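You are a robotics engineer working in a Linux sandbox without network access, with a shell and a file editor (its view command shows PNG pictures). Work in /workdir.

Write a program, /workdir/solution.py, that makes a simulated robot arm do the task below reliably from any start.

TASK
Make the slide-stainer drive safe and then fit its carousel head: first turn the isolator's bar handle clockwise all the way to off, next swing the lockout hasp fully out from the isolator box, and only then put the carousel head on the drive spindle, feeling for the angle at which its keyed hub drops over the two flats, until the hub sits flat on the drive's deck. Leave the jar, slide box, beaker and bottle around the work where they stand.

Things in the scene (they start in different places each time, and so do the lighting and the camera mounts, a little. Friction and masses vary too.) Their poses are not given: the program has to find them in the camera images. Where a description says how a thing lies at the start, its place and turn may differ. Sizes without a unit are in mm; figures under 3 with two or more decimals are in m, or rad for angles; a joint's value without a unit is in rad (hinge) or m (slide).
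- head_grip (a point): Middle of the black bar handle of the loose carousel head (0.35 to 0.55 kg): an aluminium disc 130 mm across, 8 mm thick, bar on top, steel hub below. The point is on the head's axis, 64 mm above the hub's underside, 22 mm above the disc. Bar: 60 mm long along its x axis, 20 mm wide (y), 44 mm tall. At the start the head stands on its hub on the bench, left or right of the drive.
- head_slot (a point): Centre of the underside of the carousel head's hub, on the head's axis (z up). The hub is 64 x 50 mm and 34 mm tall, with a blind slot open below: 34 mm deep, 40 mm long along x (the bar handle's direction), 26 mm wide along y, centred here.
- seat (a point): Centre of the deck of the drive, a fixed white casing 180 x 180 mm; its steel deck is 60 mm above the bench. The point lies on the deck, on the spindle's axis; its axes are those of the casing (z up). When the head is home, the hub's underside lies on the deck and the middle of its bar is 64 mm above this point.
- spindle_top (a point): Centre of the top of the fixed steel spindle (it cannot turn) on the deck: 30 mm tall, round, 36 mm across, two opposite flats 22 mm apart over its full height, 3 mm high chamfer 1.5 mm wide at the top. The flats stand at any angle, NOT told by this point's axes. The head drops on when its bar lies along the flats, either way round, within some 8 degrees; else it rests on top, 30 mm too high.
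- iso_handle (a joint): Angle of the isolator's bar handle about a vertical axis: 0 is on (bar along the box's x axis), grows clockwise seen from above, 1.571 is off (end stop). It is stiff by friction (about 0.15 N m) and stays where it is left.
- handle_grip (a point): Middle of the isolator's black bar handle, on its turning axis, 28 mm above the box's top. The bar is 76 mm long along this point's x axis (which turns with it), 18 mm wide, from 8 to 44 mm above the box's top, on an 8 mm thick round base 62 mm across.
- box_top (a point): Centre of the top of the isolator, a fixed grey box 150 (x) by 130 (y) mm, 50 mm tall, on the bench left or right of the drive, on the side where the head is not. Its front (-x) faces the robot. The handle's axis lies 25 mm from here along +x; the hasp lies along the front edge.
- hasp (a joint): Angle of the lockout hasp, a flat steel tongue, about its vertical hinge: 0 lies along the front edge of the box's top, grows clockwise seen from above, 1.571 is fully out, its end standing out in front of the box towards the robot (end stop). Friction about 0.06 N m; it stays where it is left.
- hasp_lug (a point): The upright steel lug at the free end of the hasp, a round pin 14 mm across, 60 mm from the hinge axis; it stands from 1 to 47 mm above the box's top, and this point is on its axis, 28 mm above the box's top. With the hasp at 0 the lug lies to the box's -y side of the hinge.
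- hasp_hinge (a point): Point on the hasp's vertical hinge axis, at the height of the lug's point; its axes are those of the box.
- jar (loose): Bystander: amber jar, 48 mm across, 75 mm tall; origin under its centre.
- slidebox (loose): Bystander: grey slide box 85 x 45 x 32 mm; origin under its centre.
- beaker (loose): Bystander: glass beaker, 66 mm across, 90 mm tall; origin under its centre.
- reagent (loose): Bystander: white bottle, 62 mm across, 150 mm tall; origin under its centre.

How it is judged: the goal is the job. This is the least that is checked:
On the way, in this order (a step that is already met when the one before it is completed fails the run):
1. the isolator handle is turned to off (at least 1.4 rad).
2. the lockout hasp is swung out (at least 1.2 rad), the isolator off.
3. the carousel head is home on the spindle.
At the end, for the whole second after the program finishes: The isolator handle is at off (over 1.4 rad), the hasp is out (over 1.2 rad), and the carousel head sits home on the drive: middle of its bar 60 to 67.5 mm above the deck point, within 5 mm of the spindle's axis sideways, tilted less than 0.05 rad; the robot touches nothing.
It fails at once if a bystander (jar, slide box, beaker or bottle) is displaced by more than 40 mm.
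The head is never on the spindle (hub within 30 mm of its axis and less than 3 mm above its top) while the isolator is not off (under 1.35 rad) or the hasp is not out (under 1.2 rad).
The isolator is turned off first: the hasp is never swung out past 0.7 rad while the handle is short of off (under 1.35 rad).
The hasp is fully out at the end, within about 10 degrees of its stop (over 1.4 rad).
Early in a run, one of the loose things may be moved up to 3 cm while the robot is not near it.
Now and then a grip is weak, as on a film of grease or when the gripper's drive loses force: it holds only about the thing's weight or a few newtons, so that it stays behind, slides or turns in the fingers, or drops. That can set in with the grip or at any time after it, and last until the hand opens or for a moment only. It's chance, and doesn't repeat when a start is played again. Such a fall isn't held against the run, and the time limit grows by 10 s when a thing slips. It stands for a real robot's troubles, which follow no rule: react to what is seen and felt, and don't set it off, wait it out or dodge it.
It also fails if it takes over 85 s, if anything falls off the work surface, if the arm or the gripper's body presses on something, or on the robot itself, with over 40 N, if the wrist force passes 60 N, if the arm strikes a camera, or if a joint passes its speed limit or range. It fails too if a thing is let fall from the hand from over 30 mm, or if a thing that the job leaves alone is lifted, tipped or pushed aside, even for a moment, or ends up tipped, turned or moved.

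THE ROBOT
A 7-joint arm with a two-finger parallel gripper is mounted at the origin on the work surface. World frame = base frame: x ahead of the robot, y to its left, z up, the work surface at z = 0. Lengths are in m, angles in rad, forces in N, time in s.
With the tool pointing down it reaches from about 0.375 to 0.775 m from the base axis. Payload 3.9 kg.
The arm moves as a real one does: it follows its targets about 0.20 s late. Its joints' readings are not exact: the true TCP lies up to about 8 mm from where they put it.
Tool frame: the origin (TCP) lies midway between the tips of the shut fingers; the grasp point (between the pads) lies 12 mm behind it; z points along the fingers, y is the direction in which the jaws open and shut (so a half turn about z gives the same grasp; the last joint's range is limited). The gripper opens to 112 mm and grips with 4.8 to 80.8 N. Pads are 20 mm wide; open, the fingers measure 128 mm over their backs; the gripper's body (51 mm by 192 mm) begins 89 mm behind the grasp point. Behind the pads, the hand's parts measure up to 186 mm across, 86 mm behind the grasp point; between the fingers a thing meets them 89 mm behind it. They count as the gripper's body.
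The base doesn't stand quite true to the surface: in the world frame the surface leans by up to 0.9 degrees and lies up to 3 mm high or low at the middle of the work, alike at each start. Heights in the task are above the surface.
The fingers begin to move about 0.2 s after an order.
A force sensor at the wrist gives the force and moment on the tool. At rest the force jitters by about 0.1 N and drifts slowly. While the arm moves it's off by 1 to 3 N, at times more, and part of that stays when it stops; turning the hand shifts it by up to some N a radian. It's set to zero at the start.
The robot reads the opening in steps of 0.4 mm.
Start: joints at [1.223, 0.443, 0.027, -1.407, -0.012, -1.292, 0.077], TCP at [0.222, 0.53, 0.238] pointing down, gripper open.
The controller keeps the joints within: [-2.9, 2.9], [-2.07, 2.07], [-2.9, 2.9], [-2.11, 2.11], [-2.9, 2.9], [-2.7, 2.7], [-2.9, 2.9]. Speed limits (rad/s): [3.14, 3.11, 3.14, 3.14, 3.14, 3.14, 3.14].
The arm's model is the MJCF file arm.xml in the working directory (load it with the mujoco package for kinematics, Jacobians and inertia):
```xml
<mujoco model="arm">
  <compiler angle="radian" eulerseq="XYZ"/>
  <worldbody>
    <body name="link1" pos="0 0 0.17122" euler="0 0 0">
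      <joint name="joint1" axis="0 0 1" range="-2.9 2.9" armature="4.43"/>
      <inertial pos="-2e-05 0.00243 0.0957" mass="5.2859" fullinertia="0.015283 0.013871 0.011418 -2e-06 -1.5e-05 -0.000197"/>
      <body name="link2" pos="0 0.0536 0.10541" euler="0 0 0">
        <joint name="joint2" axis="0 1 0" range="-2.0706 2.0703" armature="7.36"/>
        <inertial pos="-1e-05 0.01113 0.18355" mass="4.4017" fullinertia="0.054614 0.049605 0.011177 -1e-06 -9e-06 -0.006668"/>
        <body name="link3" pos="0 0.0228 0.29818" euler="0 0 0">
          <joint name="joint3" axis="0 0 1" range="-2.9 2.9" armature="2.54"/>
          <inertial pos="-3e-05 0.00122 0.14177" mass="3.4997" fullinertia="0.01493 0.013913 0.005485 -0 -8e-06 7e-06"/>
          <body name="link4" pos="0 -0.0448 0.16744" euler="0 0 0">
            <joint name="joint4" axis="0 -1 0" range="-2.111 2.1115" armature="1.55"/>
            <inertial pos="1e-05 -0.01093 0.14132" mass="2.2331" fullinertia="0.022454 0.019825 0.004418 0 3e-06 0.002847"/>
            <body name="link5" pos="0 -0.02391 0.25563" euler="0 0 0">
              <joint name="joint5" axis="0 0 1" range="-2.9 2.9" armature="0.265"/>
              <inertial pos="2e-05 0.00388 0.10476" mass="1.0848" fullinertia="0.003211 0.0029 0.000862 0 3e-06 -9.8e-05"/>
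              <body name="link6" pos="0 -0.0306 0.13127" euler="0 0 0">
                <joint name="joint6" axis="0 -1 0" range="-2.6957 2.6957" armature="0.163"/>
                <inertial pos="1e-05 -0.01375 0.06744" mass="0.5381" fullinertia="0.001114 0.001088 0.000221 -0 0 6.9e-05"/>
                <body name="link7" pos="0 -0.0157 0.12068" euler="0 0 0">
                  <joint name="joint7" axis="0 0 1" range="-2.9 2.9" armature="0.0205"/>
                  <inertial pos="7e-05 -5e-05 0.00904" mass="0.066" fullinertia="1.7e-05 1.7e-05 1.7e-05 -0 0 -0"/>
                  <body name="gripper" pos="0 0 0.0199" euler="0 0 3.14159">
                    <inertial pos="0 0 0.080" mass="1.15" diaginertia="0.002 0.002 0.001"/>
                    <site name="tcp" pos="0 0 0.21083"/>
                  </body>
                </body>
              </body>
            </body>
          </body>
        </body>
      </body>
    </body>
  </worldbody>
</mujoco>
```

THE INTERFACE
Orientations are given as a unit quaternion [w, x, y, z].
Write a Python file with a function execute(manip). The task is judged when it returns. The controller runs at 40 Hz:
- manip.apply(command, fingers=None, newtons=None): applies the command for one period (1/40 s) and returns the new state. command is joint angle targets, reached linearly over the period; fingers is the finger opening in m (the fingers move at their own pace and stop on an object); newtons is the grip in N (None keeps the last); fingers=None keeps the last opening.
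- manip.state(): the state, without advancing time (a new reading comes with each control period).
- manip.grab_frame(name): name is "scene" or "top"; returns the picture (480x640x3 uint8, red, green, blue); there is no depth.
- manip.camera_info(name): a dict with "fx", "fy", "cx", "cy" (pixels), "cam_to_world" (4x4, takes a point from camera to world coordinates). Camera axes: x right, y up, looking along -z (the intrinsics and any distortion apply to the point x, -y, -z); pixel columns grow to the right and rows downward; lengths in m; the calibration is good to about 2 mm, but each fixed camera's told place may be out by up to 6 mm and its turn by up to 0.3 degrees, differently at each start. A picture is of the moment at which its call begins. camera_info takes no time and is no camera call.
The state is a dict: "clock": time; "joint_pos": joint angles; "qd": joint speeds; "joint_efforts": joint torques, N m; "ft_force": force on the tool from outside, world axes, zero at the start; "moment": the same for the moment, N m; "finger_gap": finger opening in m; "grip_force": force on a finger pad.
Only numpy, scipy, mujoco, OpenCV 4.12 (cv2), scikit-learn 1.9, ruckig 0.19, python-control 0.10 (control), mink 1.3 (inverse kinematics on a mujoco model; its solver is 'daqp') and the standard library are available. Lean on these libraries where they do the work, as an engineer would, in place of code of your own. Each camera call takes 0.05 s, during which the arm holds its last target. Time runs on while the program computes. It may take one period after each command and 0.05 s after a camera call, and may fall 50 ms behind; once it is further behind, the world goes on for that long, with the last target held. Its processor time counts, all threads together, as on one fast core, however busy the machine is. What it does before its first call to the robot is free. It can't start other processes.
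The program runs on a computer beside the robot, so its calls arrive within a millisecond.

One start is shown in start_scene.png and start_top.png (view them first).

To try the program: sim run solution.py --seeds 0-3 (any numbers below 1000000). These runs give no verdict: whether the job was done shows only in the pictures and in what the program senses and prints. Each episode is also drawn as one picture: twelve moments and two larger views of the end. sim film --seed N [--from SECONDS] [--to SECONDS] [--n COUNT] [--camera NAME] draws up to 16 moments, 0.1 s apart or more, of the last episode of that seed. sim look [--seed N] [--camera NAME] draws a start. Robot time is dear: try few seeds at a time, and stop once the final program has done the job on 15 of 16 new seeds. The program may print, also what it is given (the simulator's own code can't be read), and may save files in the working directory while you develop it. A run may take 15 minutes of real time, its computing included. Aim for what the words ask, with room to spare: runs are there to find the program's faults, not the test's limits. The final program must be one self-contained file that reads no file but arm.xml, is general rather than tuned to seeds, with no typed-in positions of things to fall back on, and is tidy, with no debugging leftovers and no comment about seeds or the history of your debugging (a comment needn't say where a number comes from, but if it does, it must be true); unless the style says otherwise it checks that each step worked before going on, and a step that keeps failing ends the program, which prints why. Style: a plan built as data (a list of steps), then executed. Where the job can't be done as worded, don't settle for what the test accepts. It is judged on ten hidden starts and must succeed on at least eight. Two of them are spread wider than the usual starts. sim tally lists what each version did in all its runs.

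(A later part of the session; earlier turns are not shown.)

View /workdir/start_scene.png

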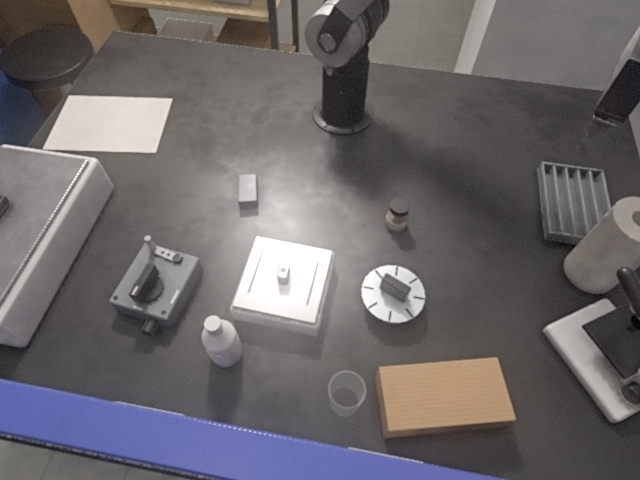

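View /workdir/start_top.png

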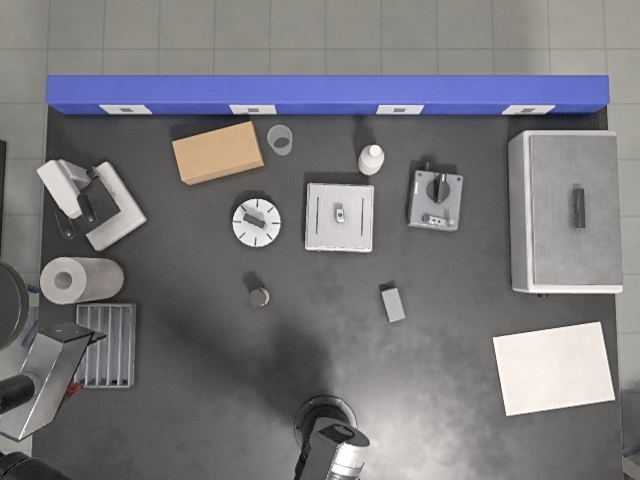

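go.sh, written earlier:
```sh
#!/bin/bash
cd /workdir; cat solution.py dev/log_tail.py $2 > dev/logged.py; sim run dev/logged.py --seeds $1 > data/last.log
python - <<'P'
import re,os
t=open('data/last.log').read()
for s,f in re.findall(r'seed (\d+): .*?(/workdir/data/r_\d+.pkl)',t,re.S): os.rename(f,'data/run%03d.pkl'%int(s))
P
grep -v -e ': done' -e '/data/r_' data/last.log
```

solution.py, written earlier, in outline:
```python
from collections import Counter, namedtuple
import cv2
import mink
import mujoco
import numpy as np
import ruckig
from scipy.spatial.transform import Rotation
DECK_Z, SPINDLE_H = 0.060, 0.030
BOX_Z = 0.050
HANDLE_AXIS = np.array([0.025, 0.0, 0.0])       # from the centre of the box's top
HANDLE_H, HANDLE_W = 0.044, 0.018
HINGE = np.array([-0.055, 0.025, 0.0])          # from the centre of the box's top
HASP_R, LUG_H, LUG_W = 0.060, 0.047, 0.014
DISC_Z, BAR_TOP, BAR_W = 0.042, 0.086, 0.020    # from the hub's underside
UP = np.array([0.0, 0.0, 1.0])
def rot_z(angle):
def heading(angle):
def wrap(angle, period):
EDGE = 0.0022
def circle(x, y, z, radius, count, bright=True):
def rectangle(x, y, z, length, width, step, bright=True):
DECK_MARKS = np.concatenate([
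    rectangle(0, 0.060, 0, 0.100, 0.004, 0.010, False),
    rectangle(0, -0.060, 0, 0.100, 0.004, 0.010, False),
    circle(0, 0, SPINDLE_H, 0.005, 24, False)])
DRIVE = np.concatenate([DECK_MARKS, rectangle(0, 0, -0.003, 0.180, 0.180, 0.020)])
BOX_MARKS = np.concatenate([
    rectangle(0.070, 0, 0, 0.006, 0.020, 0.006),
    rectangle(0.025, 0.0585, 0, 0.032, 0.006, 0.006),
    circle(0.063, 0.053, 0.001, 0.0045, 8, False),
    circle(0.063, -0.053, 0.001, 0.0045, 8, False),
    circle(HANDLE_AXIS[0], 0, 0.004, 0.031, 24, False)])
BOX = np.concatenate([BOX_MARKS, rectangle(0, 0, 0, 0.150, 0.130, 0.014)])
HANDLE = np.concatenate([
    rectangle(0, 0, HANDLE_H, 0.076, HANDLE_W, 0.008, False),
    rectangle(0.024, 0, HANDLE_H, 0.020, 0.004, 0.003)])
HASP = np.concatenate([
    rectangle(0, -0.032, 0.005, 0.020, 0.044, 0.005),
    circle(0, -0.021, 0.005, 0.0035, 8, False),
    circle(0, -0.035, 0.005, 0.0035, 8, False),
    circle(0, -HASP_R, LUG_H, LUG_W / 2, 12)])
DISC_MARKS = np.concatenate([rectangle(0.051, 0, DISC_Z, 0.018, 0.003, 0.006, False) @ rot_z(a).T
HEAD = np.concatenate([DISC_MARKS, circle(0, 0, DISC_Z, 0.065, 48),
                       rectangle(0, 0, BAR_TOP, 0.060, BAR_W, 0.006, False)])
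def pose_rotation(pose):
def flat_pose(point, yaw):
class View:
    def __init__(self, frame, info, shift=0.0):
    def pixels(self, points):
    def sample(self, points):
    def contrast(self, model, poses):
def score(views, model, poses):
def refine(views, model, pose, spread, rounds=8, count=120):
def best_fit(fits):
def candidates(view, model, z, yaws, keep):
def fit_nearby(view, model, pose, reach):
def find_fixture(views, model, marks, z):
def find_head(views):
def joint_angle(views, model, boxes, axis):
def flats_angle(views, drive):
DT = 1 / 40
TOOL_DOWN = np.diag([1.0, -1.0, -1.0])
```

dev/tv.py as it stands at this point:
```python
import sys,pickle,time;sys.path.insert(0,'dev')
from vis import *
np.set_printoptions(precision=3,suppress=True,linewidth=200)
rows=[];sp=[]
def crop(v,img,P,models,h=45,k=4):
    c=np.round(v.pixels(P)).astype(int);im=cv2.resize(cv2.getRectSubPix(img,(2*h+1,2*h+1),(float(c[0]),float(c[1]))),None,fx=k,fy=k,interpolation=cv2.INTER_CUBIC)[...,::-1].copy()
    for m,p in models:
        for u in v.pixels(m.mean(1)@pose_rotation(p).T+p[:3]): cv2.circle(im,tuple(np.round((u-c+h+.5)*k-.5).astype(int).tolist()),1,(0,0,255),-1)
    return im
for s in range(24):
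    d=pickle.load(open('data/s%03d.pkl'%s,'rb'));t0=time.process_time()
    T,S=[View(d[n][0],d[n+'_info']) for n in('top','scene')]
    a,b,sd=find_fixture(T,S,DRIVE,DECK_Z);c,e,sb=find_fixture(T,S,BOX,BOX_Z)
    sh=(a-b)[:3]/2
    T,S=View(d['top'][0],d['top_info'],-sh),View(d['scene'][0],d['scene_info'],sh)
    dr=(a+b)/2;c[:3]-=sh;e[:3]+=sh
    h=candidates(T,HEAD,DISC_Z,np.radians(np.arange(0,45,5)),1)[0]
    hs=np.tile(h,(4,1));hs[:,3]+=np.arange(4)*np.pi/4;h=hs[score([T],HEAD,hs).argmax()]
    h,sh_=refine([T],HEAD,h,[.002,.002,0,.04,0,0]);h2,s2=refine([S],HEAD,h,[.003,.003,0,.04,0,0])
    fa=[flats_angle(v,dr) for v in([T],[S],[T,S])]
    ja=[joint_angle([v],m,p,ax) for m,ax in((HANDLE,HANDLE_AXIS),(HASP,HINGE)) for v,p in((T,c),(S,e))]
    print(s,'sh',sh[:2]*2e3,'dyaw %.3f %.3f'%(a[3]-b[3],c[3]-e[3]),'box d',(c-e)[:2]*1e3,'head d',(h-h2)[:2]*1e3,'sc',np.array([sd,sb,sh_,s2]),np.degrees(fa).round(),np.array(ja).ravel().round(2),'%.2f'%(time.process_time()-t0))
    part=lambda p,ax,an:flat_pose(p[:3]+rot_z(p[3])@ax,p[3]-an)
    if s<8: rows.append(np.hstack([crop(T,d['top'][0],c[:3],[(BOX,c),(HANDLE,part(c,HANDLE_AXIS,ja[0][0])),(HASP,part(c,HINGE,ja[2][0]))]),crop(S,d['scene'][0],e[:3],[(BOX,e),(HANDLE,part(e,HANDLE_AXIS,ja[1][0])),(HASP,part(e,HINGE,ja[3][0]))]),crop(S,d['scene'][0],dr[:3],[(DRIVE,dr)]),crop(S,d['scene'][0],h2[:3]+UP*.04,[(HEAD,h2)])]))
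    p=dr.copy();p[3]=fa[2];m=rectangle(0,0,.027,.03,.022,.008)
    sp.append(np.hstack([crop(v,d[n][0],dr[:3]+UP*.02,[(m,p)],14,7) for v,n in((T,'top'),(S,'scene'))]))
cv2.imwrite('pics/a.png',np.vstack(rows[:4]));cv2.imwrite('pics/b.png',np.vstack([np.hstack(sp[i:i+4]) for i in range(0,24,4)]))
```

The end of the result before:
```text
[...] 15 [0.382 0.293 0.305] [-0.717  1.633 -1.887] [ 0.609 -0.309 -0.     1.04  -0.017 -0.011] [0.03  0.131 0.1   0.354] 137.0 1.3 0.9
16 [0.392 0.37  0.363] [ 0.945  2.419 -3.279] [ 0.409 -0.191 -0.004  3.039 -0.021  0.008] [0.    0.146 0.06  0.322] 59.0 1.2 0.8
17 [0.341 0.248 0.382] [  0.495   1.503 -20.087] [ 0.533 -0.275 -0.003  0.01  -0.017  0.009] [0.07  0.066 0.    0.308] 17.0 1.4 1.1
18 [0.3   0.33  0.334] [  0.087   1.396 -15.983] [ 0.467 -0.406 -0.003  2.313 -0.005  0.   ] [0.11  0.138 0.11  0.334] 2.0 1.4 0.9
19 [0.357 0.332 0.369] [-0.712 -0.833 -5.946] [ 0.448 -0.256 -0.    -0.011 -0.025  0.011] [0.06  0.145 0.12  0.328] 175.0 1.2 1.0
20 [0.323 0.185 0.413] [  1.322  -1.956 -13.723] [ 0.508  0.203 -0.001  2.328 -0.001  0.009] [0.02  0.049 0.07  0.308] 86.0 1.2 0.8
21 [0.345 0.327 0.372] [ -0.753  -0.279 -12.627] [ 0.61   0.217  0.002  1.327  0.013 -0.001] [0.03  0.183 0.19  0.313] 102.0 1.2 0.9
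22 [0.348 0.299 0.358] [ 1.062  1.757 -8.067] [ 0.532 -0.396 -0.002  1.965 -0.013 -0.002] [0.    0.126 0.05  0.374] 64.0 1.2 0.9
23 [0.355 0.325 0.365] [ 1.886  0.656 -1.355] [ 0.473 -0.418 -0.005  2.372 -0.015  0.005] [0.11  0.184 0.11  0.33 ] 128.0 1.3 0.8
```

```bash
cd /workdir; time dev/go.sh 0-2
```

```text
seed 0: ran (41.44 s, 0.69 s of it while the program computed)
  peaks (forces smoothed over 0.04 s; joint_speed as a share of its limit): {'wrist_N': 35.22, 'joint_speed': 0.62}
  printed:
          .read_isolator 0.0 handle 0.09 hasp 0.07 to_arm [0. 0. 0.]
          .read_isolator 11.8 handle 1.58 hasp 0.07 to_arm [5.422 5.179 0.   ]
          .read_isolator 22.8 handle 1.58 hasp 1.59 to_arm [5.422 5.179 0.   ]
          .head [ 0.445  0.411 -0.     1.026  0.027  0.025] 0.28 rel [-14.044 343.143 -60.133] dyaw 0.52
          .inhand [ 0.409 -2.222  0.    -0.033  0.     0.   ] 0.27
          .lower_head 37.0 z-nom -0.6 top 30.0 W [-2.658 -2.218 19.655 -0.123  0.564  0.039]
          .head [0.459 0.069 0.058 0.496 0.006 0.016] 0.33 rel [-0.217  0.501 -1.672] dyaw -0.01
    The isolator is off, the hasp is out and the head is home.
seed 1: ran (41.49 s, 0.59 s of it while the program computed)
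  peaks (forces smoothed over 0.04 s; joint_speed as a share of its limit): {'wrist_N': 15.57, 'joint_speed': 0.63}
  printed:
          .read_isolator 0.0 handle 0.06 hasp 0.03 to_arm [0. 0. 0.]
          .read_isolator 10.9 handle 1.58 hasp 0.03 to_arm [-0.62   2.524  0.   ]
          .read_isolator 22.8 handle 1.58 hasp 1.54 to_arm [-0.62   2.524  0.   ]
          .head [ 0.464 -0.231 -0.005  1.058 -0.009  0.009] 0.37 rel [-114.677 -206.97   -64.56 ] dyaw 1.20
          .inhand [-4.044  0.281  0.    -0.01   0.     0.   ] 0.28
          .lower_head 37.1 z-nom -2.5 top 30.0 W [-3.141  0.647 19.783  0.362  0.706  0.035]
          .head [ 0.58  -0.023  0.059  2.995  0.004  0.005] 0.31 rel [ 0.922  0.366 -1.018] dyaw -0.01
    The isolator is off, the hasp is out and the head is home.
seed 2: ran (51.28 s, 0.71 s of it while the program computed)
  peaks (forces smoothed over 0.04 s; joint_speed as a share of its limit): {'wrist_N': 21.32, 'joint_speed': 0.62}
  printed:
          .read_isolator 0.0 handle 0.12 hasp 0.07 to_arm [0. 0. 0.]
          .read_isolator 11.8 handle 1.57 hasp 0.07 to_arm [0.901 1.965 0.   ]
          .read_isolator 22.9 handle 1.57 hasp 1.58 to_arm [0.901 1.965 0.   ]
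          .head [ 0.444  0.233 -0.002  1.581  0.018  0.005] 0.38 rel [-108.849  272.102  -62.302] dyaw 0.08
     30.9 s  carry the head to the drive: the head slipped out of the fingers
          .head [ 0.446  0.229 -0.002  1.575  0.015  0.007] 0.38 rel [-106.607  268.462  -61.946] dyaw 0.07
          .inhand [ 3.752  1.453  0.    -0.007  0.     0.   ] 0.23
          .lower_head 46.9 z-nom -0.7 top 30.0 W [-2.556 -1.989 19.93   0.056  0.704  0.043]
          .head [ 0.553 -0.038  0.059  1.493  0.007  0.007] 0.32 rel [ 0.381  1.034 -1.423] dyaw -0.01
    The isolator is off, the hasp is out and the head is home.
seed 0 drawn, picture: /workdir/pics/film_30_0.png
seed 1 drawn, picture: /workdir/pics/film_30_1.png
seed 2 drawn, picture: /workdir/pics/film_30_2.png
3 run

real	2m25.608s
user	0m0.129s
sys	0m0.086s
```

View /workdir/pics/film_30_0.png

```bash
cd /workdir; cat > dev/plot.py <<'E'
import sys,pickle;sys.path.insert(0,'.')
from solution import *
import matplotlib;matplotlib.use('Agg');import matplotlib.pyplot as plt
E
python -c "import matplotlib" ; cat > dev/plot.py <<'E'
import sys,pickle;sys.path.insert(0,'.')
from solution import *
def plot(s):
    L=pickle.load(open('data/run%03d.pkl'%s,'rb'));S=L['states'];t=np.array([a['clock'] for a,_,_ in S])
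    W=1700;ch=[(np.array([a['ft_force']-z[:3] for a,_,z in S]),-30,40,10),(np.array([[a['moment'][2]-z[5]] for a,_,z in S]),-.5,1,.25),(np.array([[a['finger_gap']*1e3,a['grip_force'],p[2]*400] for a,p,_ in S]),0,100,20)]
    o=[]
    for y,lo,hi,g in ch:
        im=np.full((150,W,3),255,'u1');X=t/t[-1]*W
        for v in np.arange(lo,hi,g): r=int(150-(v-lo)/(hi-lo)*150);cv2.line(im,(0,r),(W,r),(220,)*3);cv2.putText(im,'%g'%v,(0,r),0,.35,(0,0,0))
        for v in range(0,int(t[-1]),2): cv2.putText(im,str(v),(int(v/t[-1]*W),10),0,.35,(0,0,0))
        for k,c in zip(y.T,((0,0,255),(0,150,0),(255,0,0))): cv2.polylines(im,[np.c_[X,150-(k-lo)/(hi-lo)*150].astype('i4')],False,c)
        im[-1]=0;o.append(im)
    return np.vstack(o)
cv2.imwrite('pics/a.png',np.vstack([plot(int(s)) for s in sys.argv[1:]]))
E
python dev/plot.py 0 1 2
cat > dev/fits.py <<'E'
import sys,pickle;sys.path.insert(0,'.')
from solution import *
o=[]
for s in sys.argv[2:]:
    L=pickle.load(open('data/run%03d.pkl'%int(s),'rb'))
    for i,p0,p in L['fits']:
        if (p0 is None)!=(sys.argv[1]=='free'): continue
        for j,k in (((i,1),) if p0 is not None else ((i-1,0),(i,1))):
            t,n,f,info=L['frames'][j];v=View(f,info,L['job']['shifts'][k]);h=55;z=3
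            c=np.round(v.pixels(p[:3]+UP*.04));im=cv2.resize(cv2.getRectSubPix(f,(2*h+1,2*h+1),(float(c[0]),float(c[1]))),None,fx=z,fy=z,interpolation=cv2.INTER_CUBIC)[...,::-1].copy()
            for u in v.pixels(HEAD.mean(1)@pose_rotation(p).T+p[:3]): cv2.circle(im,tuple(np.round((u-c+h+.5)*z-.5).astype(int).tolist()),0,(0,0,255),-1)
            cv2.putText(im,'%s %.1f'%(s,t),(3,14),0,.5,(0,255,255));o.append(im)
while len(o)%4:o.append(o[0]*0)
cv2.imwrite('pics/b.png',np.vstack([np.hstack(o[i:i+4]) for i in range(0,len(o),4)]))
E
python dev/fits.py hand 0 1 2
```

View /workdir/pics/a.png

View /workdir/pics/b.png

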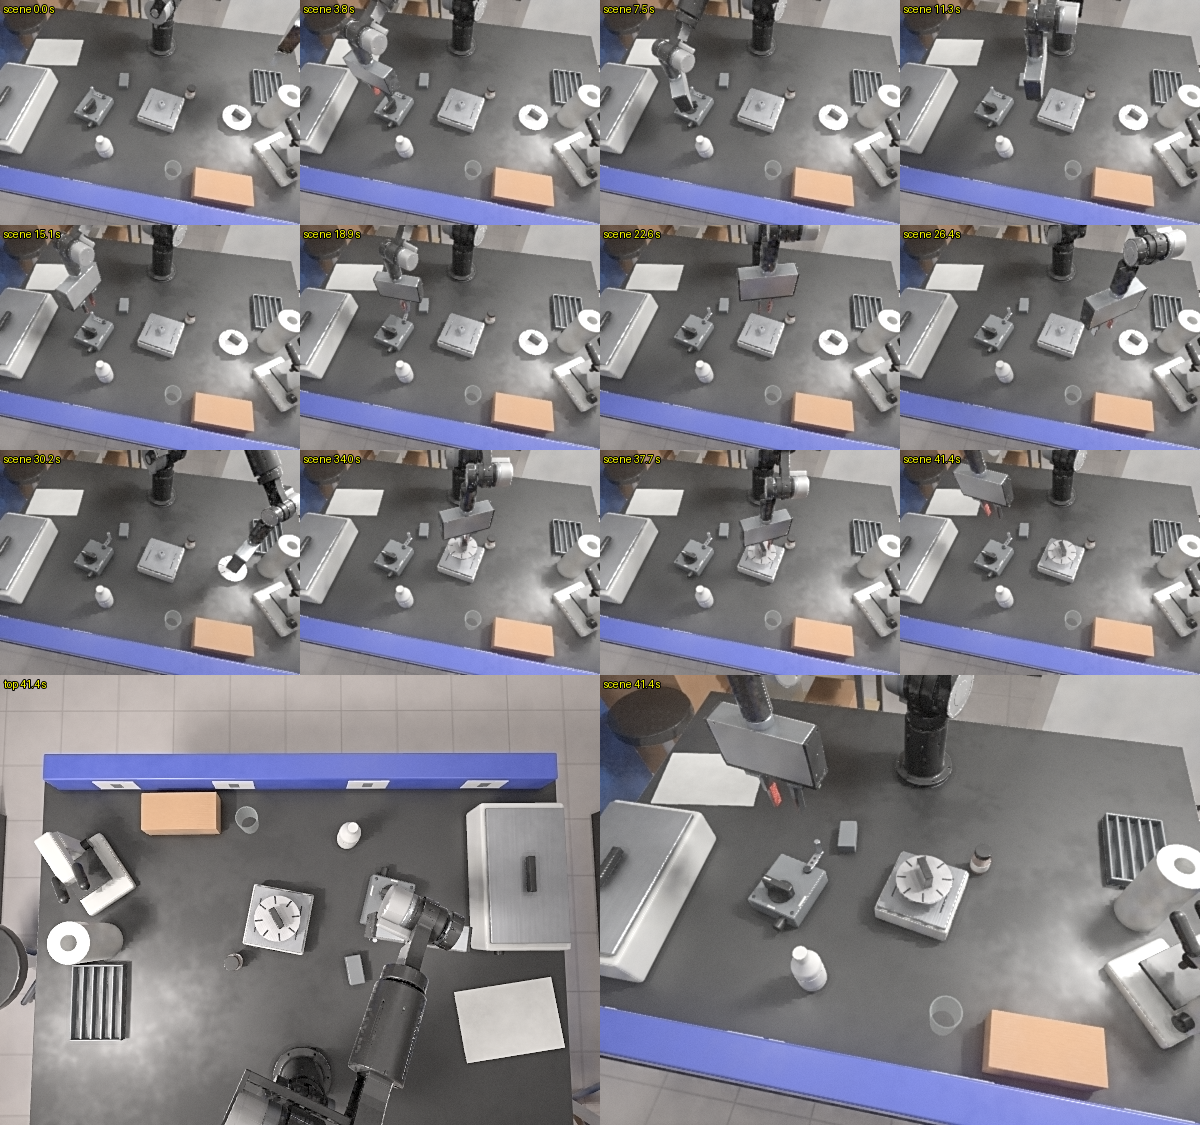

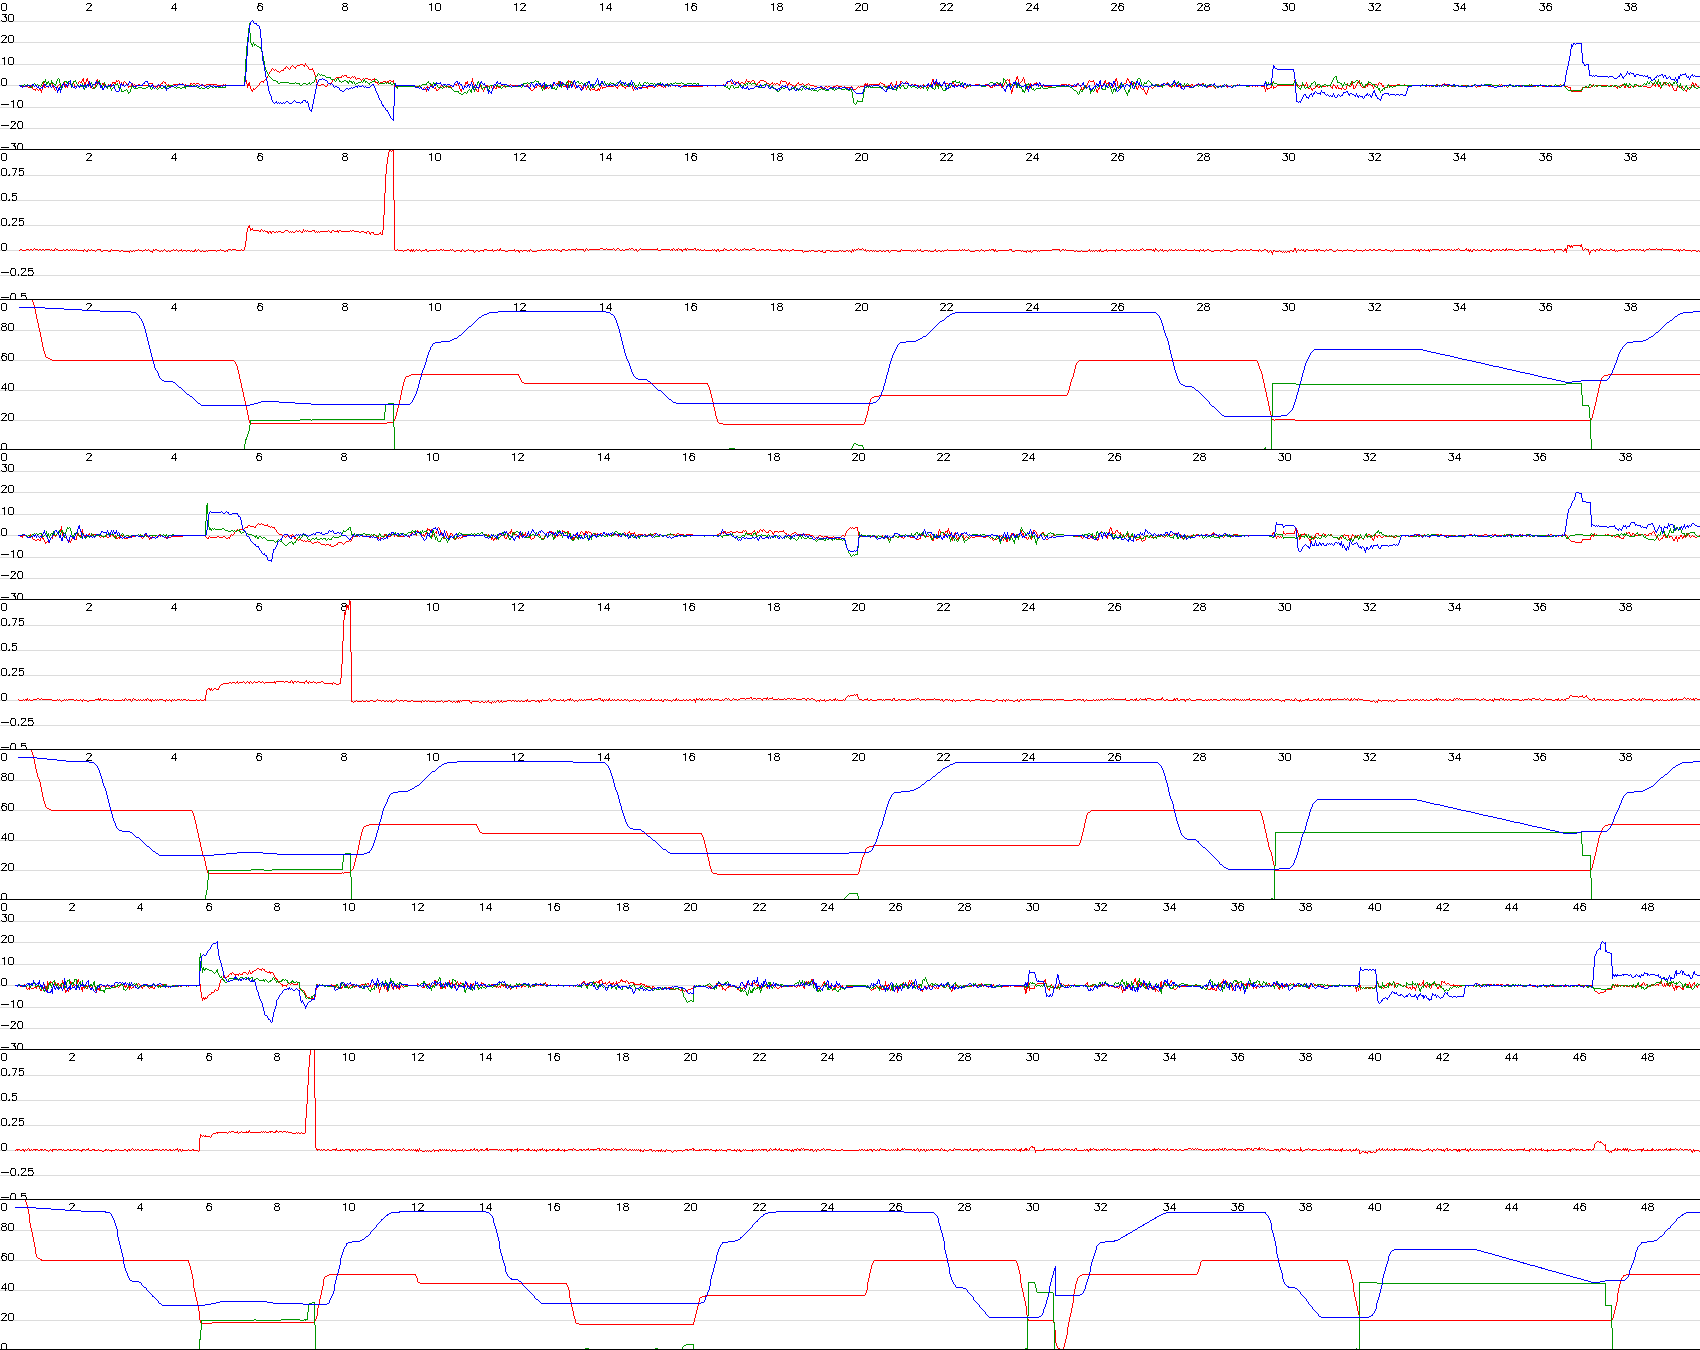

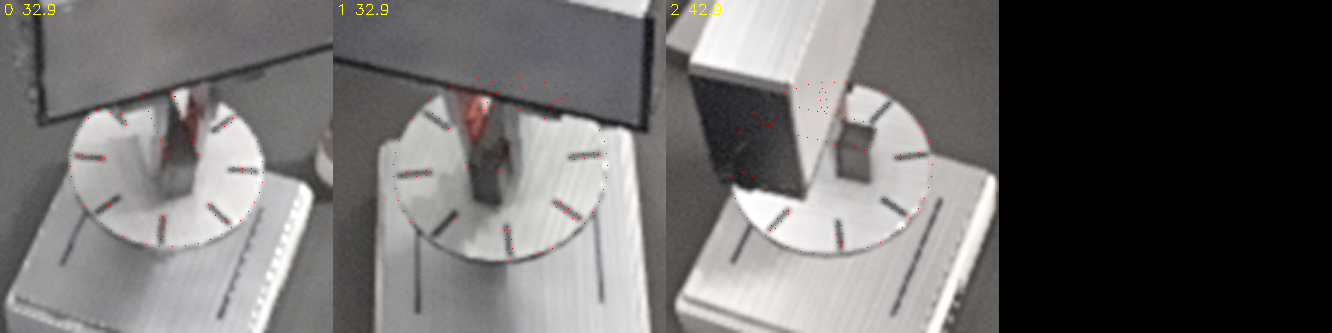

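```bash
cd /workdir; cat > dev/th.py <<'E'
import sys,pickle,time;sys.path.insert(0,'.')
from solution import *
np.set_printoptions(precision=2,suppress=True,linewidth=250)
D=[]
for s in range(24):
    d=pickle.load(open('data/s%03d.pkl'%s,'rb'))
    V=[View(d[n][0],d[n+'_info']) for n in('top','scene')];D.append((V,find_fixture(V,BOX,BOX_MARKS,BOX_Z)[0]))
for s in range(3):
    L=pickle.load(open('data/run%03d.pkl'%s,'rb'));J=L['job']
    for i in (4,6): D.append(([View(L['frames'][i+k][2],L['frames'][i+k][3],J['shifts'][k]) for k in (0,1)],J['box_seen']))
bar=rectangle(0,0,HANDLE_H,.076,.018,.008,False)
ims=[[],[]]
for V,b in D:
    a=joint_angle(V,HANDLE,b,HANDLE_AXIS)[0]
    for k in(0,1):
        g=np.stack(np.meshgrid(np.arange(.05,-.05,-.00025),np.arange(.03,-.03,-.00025),HANDLE_H,indexing='ij'),-1)[:,:,0]
        ims[k].append(V[k].sample(g@rot_z(b[k,3]-a).T+b[k,:3]+rot_z(b[k,3])@HANDLE_AXIS))
m=np.mean(ims,1);print(m[0][20:180:4,120].round(0),m[0][100,96:146:2].round(0))
for name,M in dict(old=HANDLE,mark=rectangle(.024,0,HANDLE_H,.020,.004,.002),mark26=rectangle(.026,0,HANDLE_H,.020,.004,.002),both=np.concatenate([rectangle(.025,0,HANDLE_H,.020,.004,.0015),bar[np.abs(bar[:,0,0])>.025]])).items():
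    out=[]
    for V,boxes in D:
        angles=np.arange(-.2,1.8,.01);sc=0
        for v,b in zip(V,boxes):
            p=np.tile(flat_pose(b[:3]+rot_z(b[3])@HANDLE_AXIS,b[3]),(200,1));p[:,3]-=angles;sc=sc+score([v],M,p)/2
        a=angles[sc.argmax()];out.append((a,sc.max(),sc[abs(angles-a)>.3].max()))
    print(name);print(np.array(out).T)
E
python dev/th.py
```

```text
[ 91.  97. 104. 112. 118. 123. 125. 127. 132. 141. 154. 166. 176. 183. 187. 189. 190. 190. 189. 189. 189. 189. 190. 190. 188. 185. 178. 165. 151. 134. 119. 107. 100.  96.  95.  94.  95.  95.  95.  95.] [ 92.  94.  98. 103. 109. 120. 132. 146. 160. 173. 182. 187. 189. 188. 185. 178. 168. 157. 146. 135. 124. 116. 109. 103.  98.]
old
[[0.09 0.06 0.12 0.1  0.13 0.1  0.03 0.12 0.09 0.12 0.1  0.09 0.14 0.03 0.11 0.03 0.   0.07 0.11 0.06 0.02 0.03 0.   0.11 1.58 1.58 1.58 1.58 1.57 1.57]
 [0.15 0.11 0.16 0.16 0.15 0.16 0.17 0.13 0.06 0.09 0.1  0.12 0.15 0.1  0.18 0.13 0.15 0.07 0.14 0.15 0.05 0.18 0.13 0.18 0.15 0.13 0.1  0.1  0.13 0.13]
 [0.03 0.02 0.04 0.03 0.03 0.04 0.02 0.03 0.03 0.02 0.03 0.04 0.04 0.03 0.04 0.04 0.04 0.02 0.02 0.04 0.03 0.03 0.03 0.02 0.03 0.04 0.01 0.01 0.04 0.04]]
mark
[[ 0.1   0.06  0.11  0.1   0.13  0.08  0.03  0.12  0.09  0.14  0.12  0.09  0.15  0.04  0.11  0.03  0.02  0.08  0.1   0.07  0.01  0.03  0.01  0.11  1.59  1.59  1.58  1.58  1.58  1.58]
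 [ 0.41  0.44  0.42  0.44  0.44  0.43  0.44  0.4   0.32  0.38  0.37  0.48  0.44  0.37  0.44  0.44  0.46  0.32  0.46  0.45  0.32  0.44  0.41  0.42  0.41  0.4   0.36  0.36  0.44  0.44]
 [ 0.01 -0.01  0.04  0.02 -0.01  0.01  0.02 -0.02  0.04 -0.04  0.01 -0.03 -0.02 -0.02  0.01  0.01 -0.01 -0.01 -0.01  0.01  0.02  0.02 -0.01 -0.01  0.03  0.05  0.01  0.02  0.02  0.03]]
mark26
[[ 0.09  0.06  0.11  0.1   0.13  0.08  0.03  0.12  0.09  0.14  0.12  0.09  0.14  0.04  0.11  0.04  0.02  0.09  0.1   0.07  0.    0.03  0.01  0.1   1.59  1.59  1.58  1.58  1.58  1.58]
 [ 0.43  0.45  0.45  0.45  0.46  0.44  0.45  0.4   0.32  0.38  0.38  0.51  0.45  0.38  0.46  0.46  0.49  0.33  0.47  0.45  0.33  0.45  0.43  0.43  0.43  0.43  0.41  0.41  0.45  0.45]
 [ 0.02 -0.01  0.04  0.04 -0.02  0.01  0.03  0.01  0.04 -0.01  0.02 -0.04 -0.01 -0.03  0.01 -0.   -0.02 -0.   -0.01 -0.02  0.02  0.03  0.01 -0.01  0.03  0.04  0.03  0.04  0.03  0.05]]
both
[[ 0.09  0.06  0.11  0.1   0.13  0.09  0.03  0.12  0.09  0.13  0.12  0.09  0.15  0.04  0.11  0.03  0.01  0.08  0.1   0.06  0.01  0.03  0.01  0.1   1.59  1.59  1.58  1.58  1.58  1.58]
 [ 0.33  0.32  0.34  0.35  0.34  0.34  0.35  0.31  0.24  0.27  0.27  0.36  0.34  0.27  0.36  0.33  0.36  0.24  0.35  0.34  0.22  0.36  0.31  0.34  0.32  0.31  0.31  0.31  0.32  0.32]
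 [ 0.03 -0.    0.05  0.04  0.    0.03  0.02  0.01  0.06 -0.01  0.03  0.    0.02  0.    0.02  0.02  0.01  0.    0.01  0.02  0.03  0.03  0.    0.03  0.03  0.04  0.02  0.02  0.04  0.04]]
```

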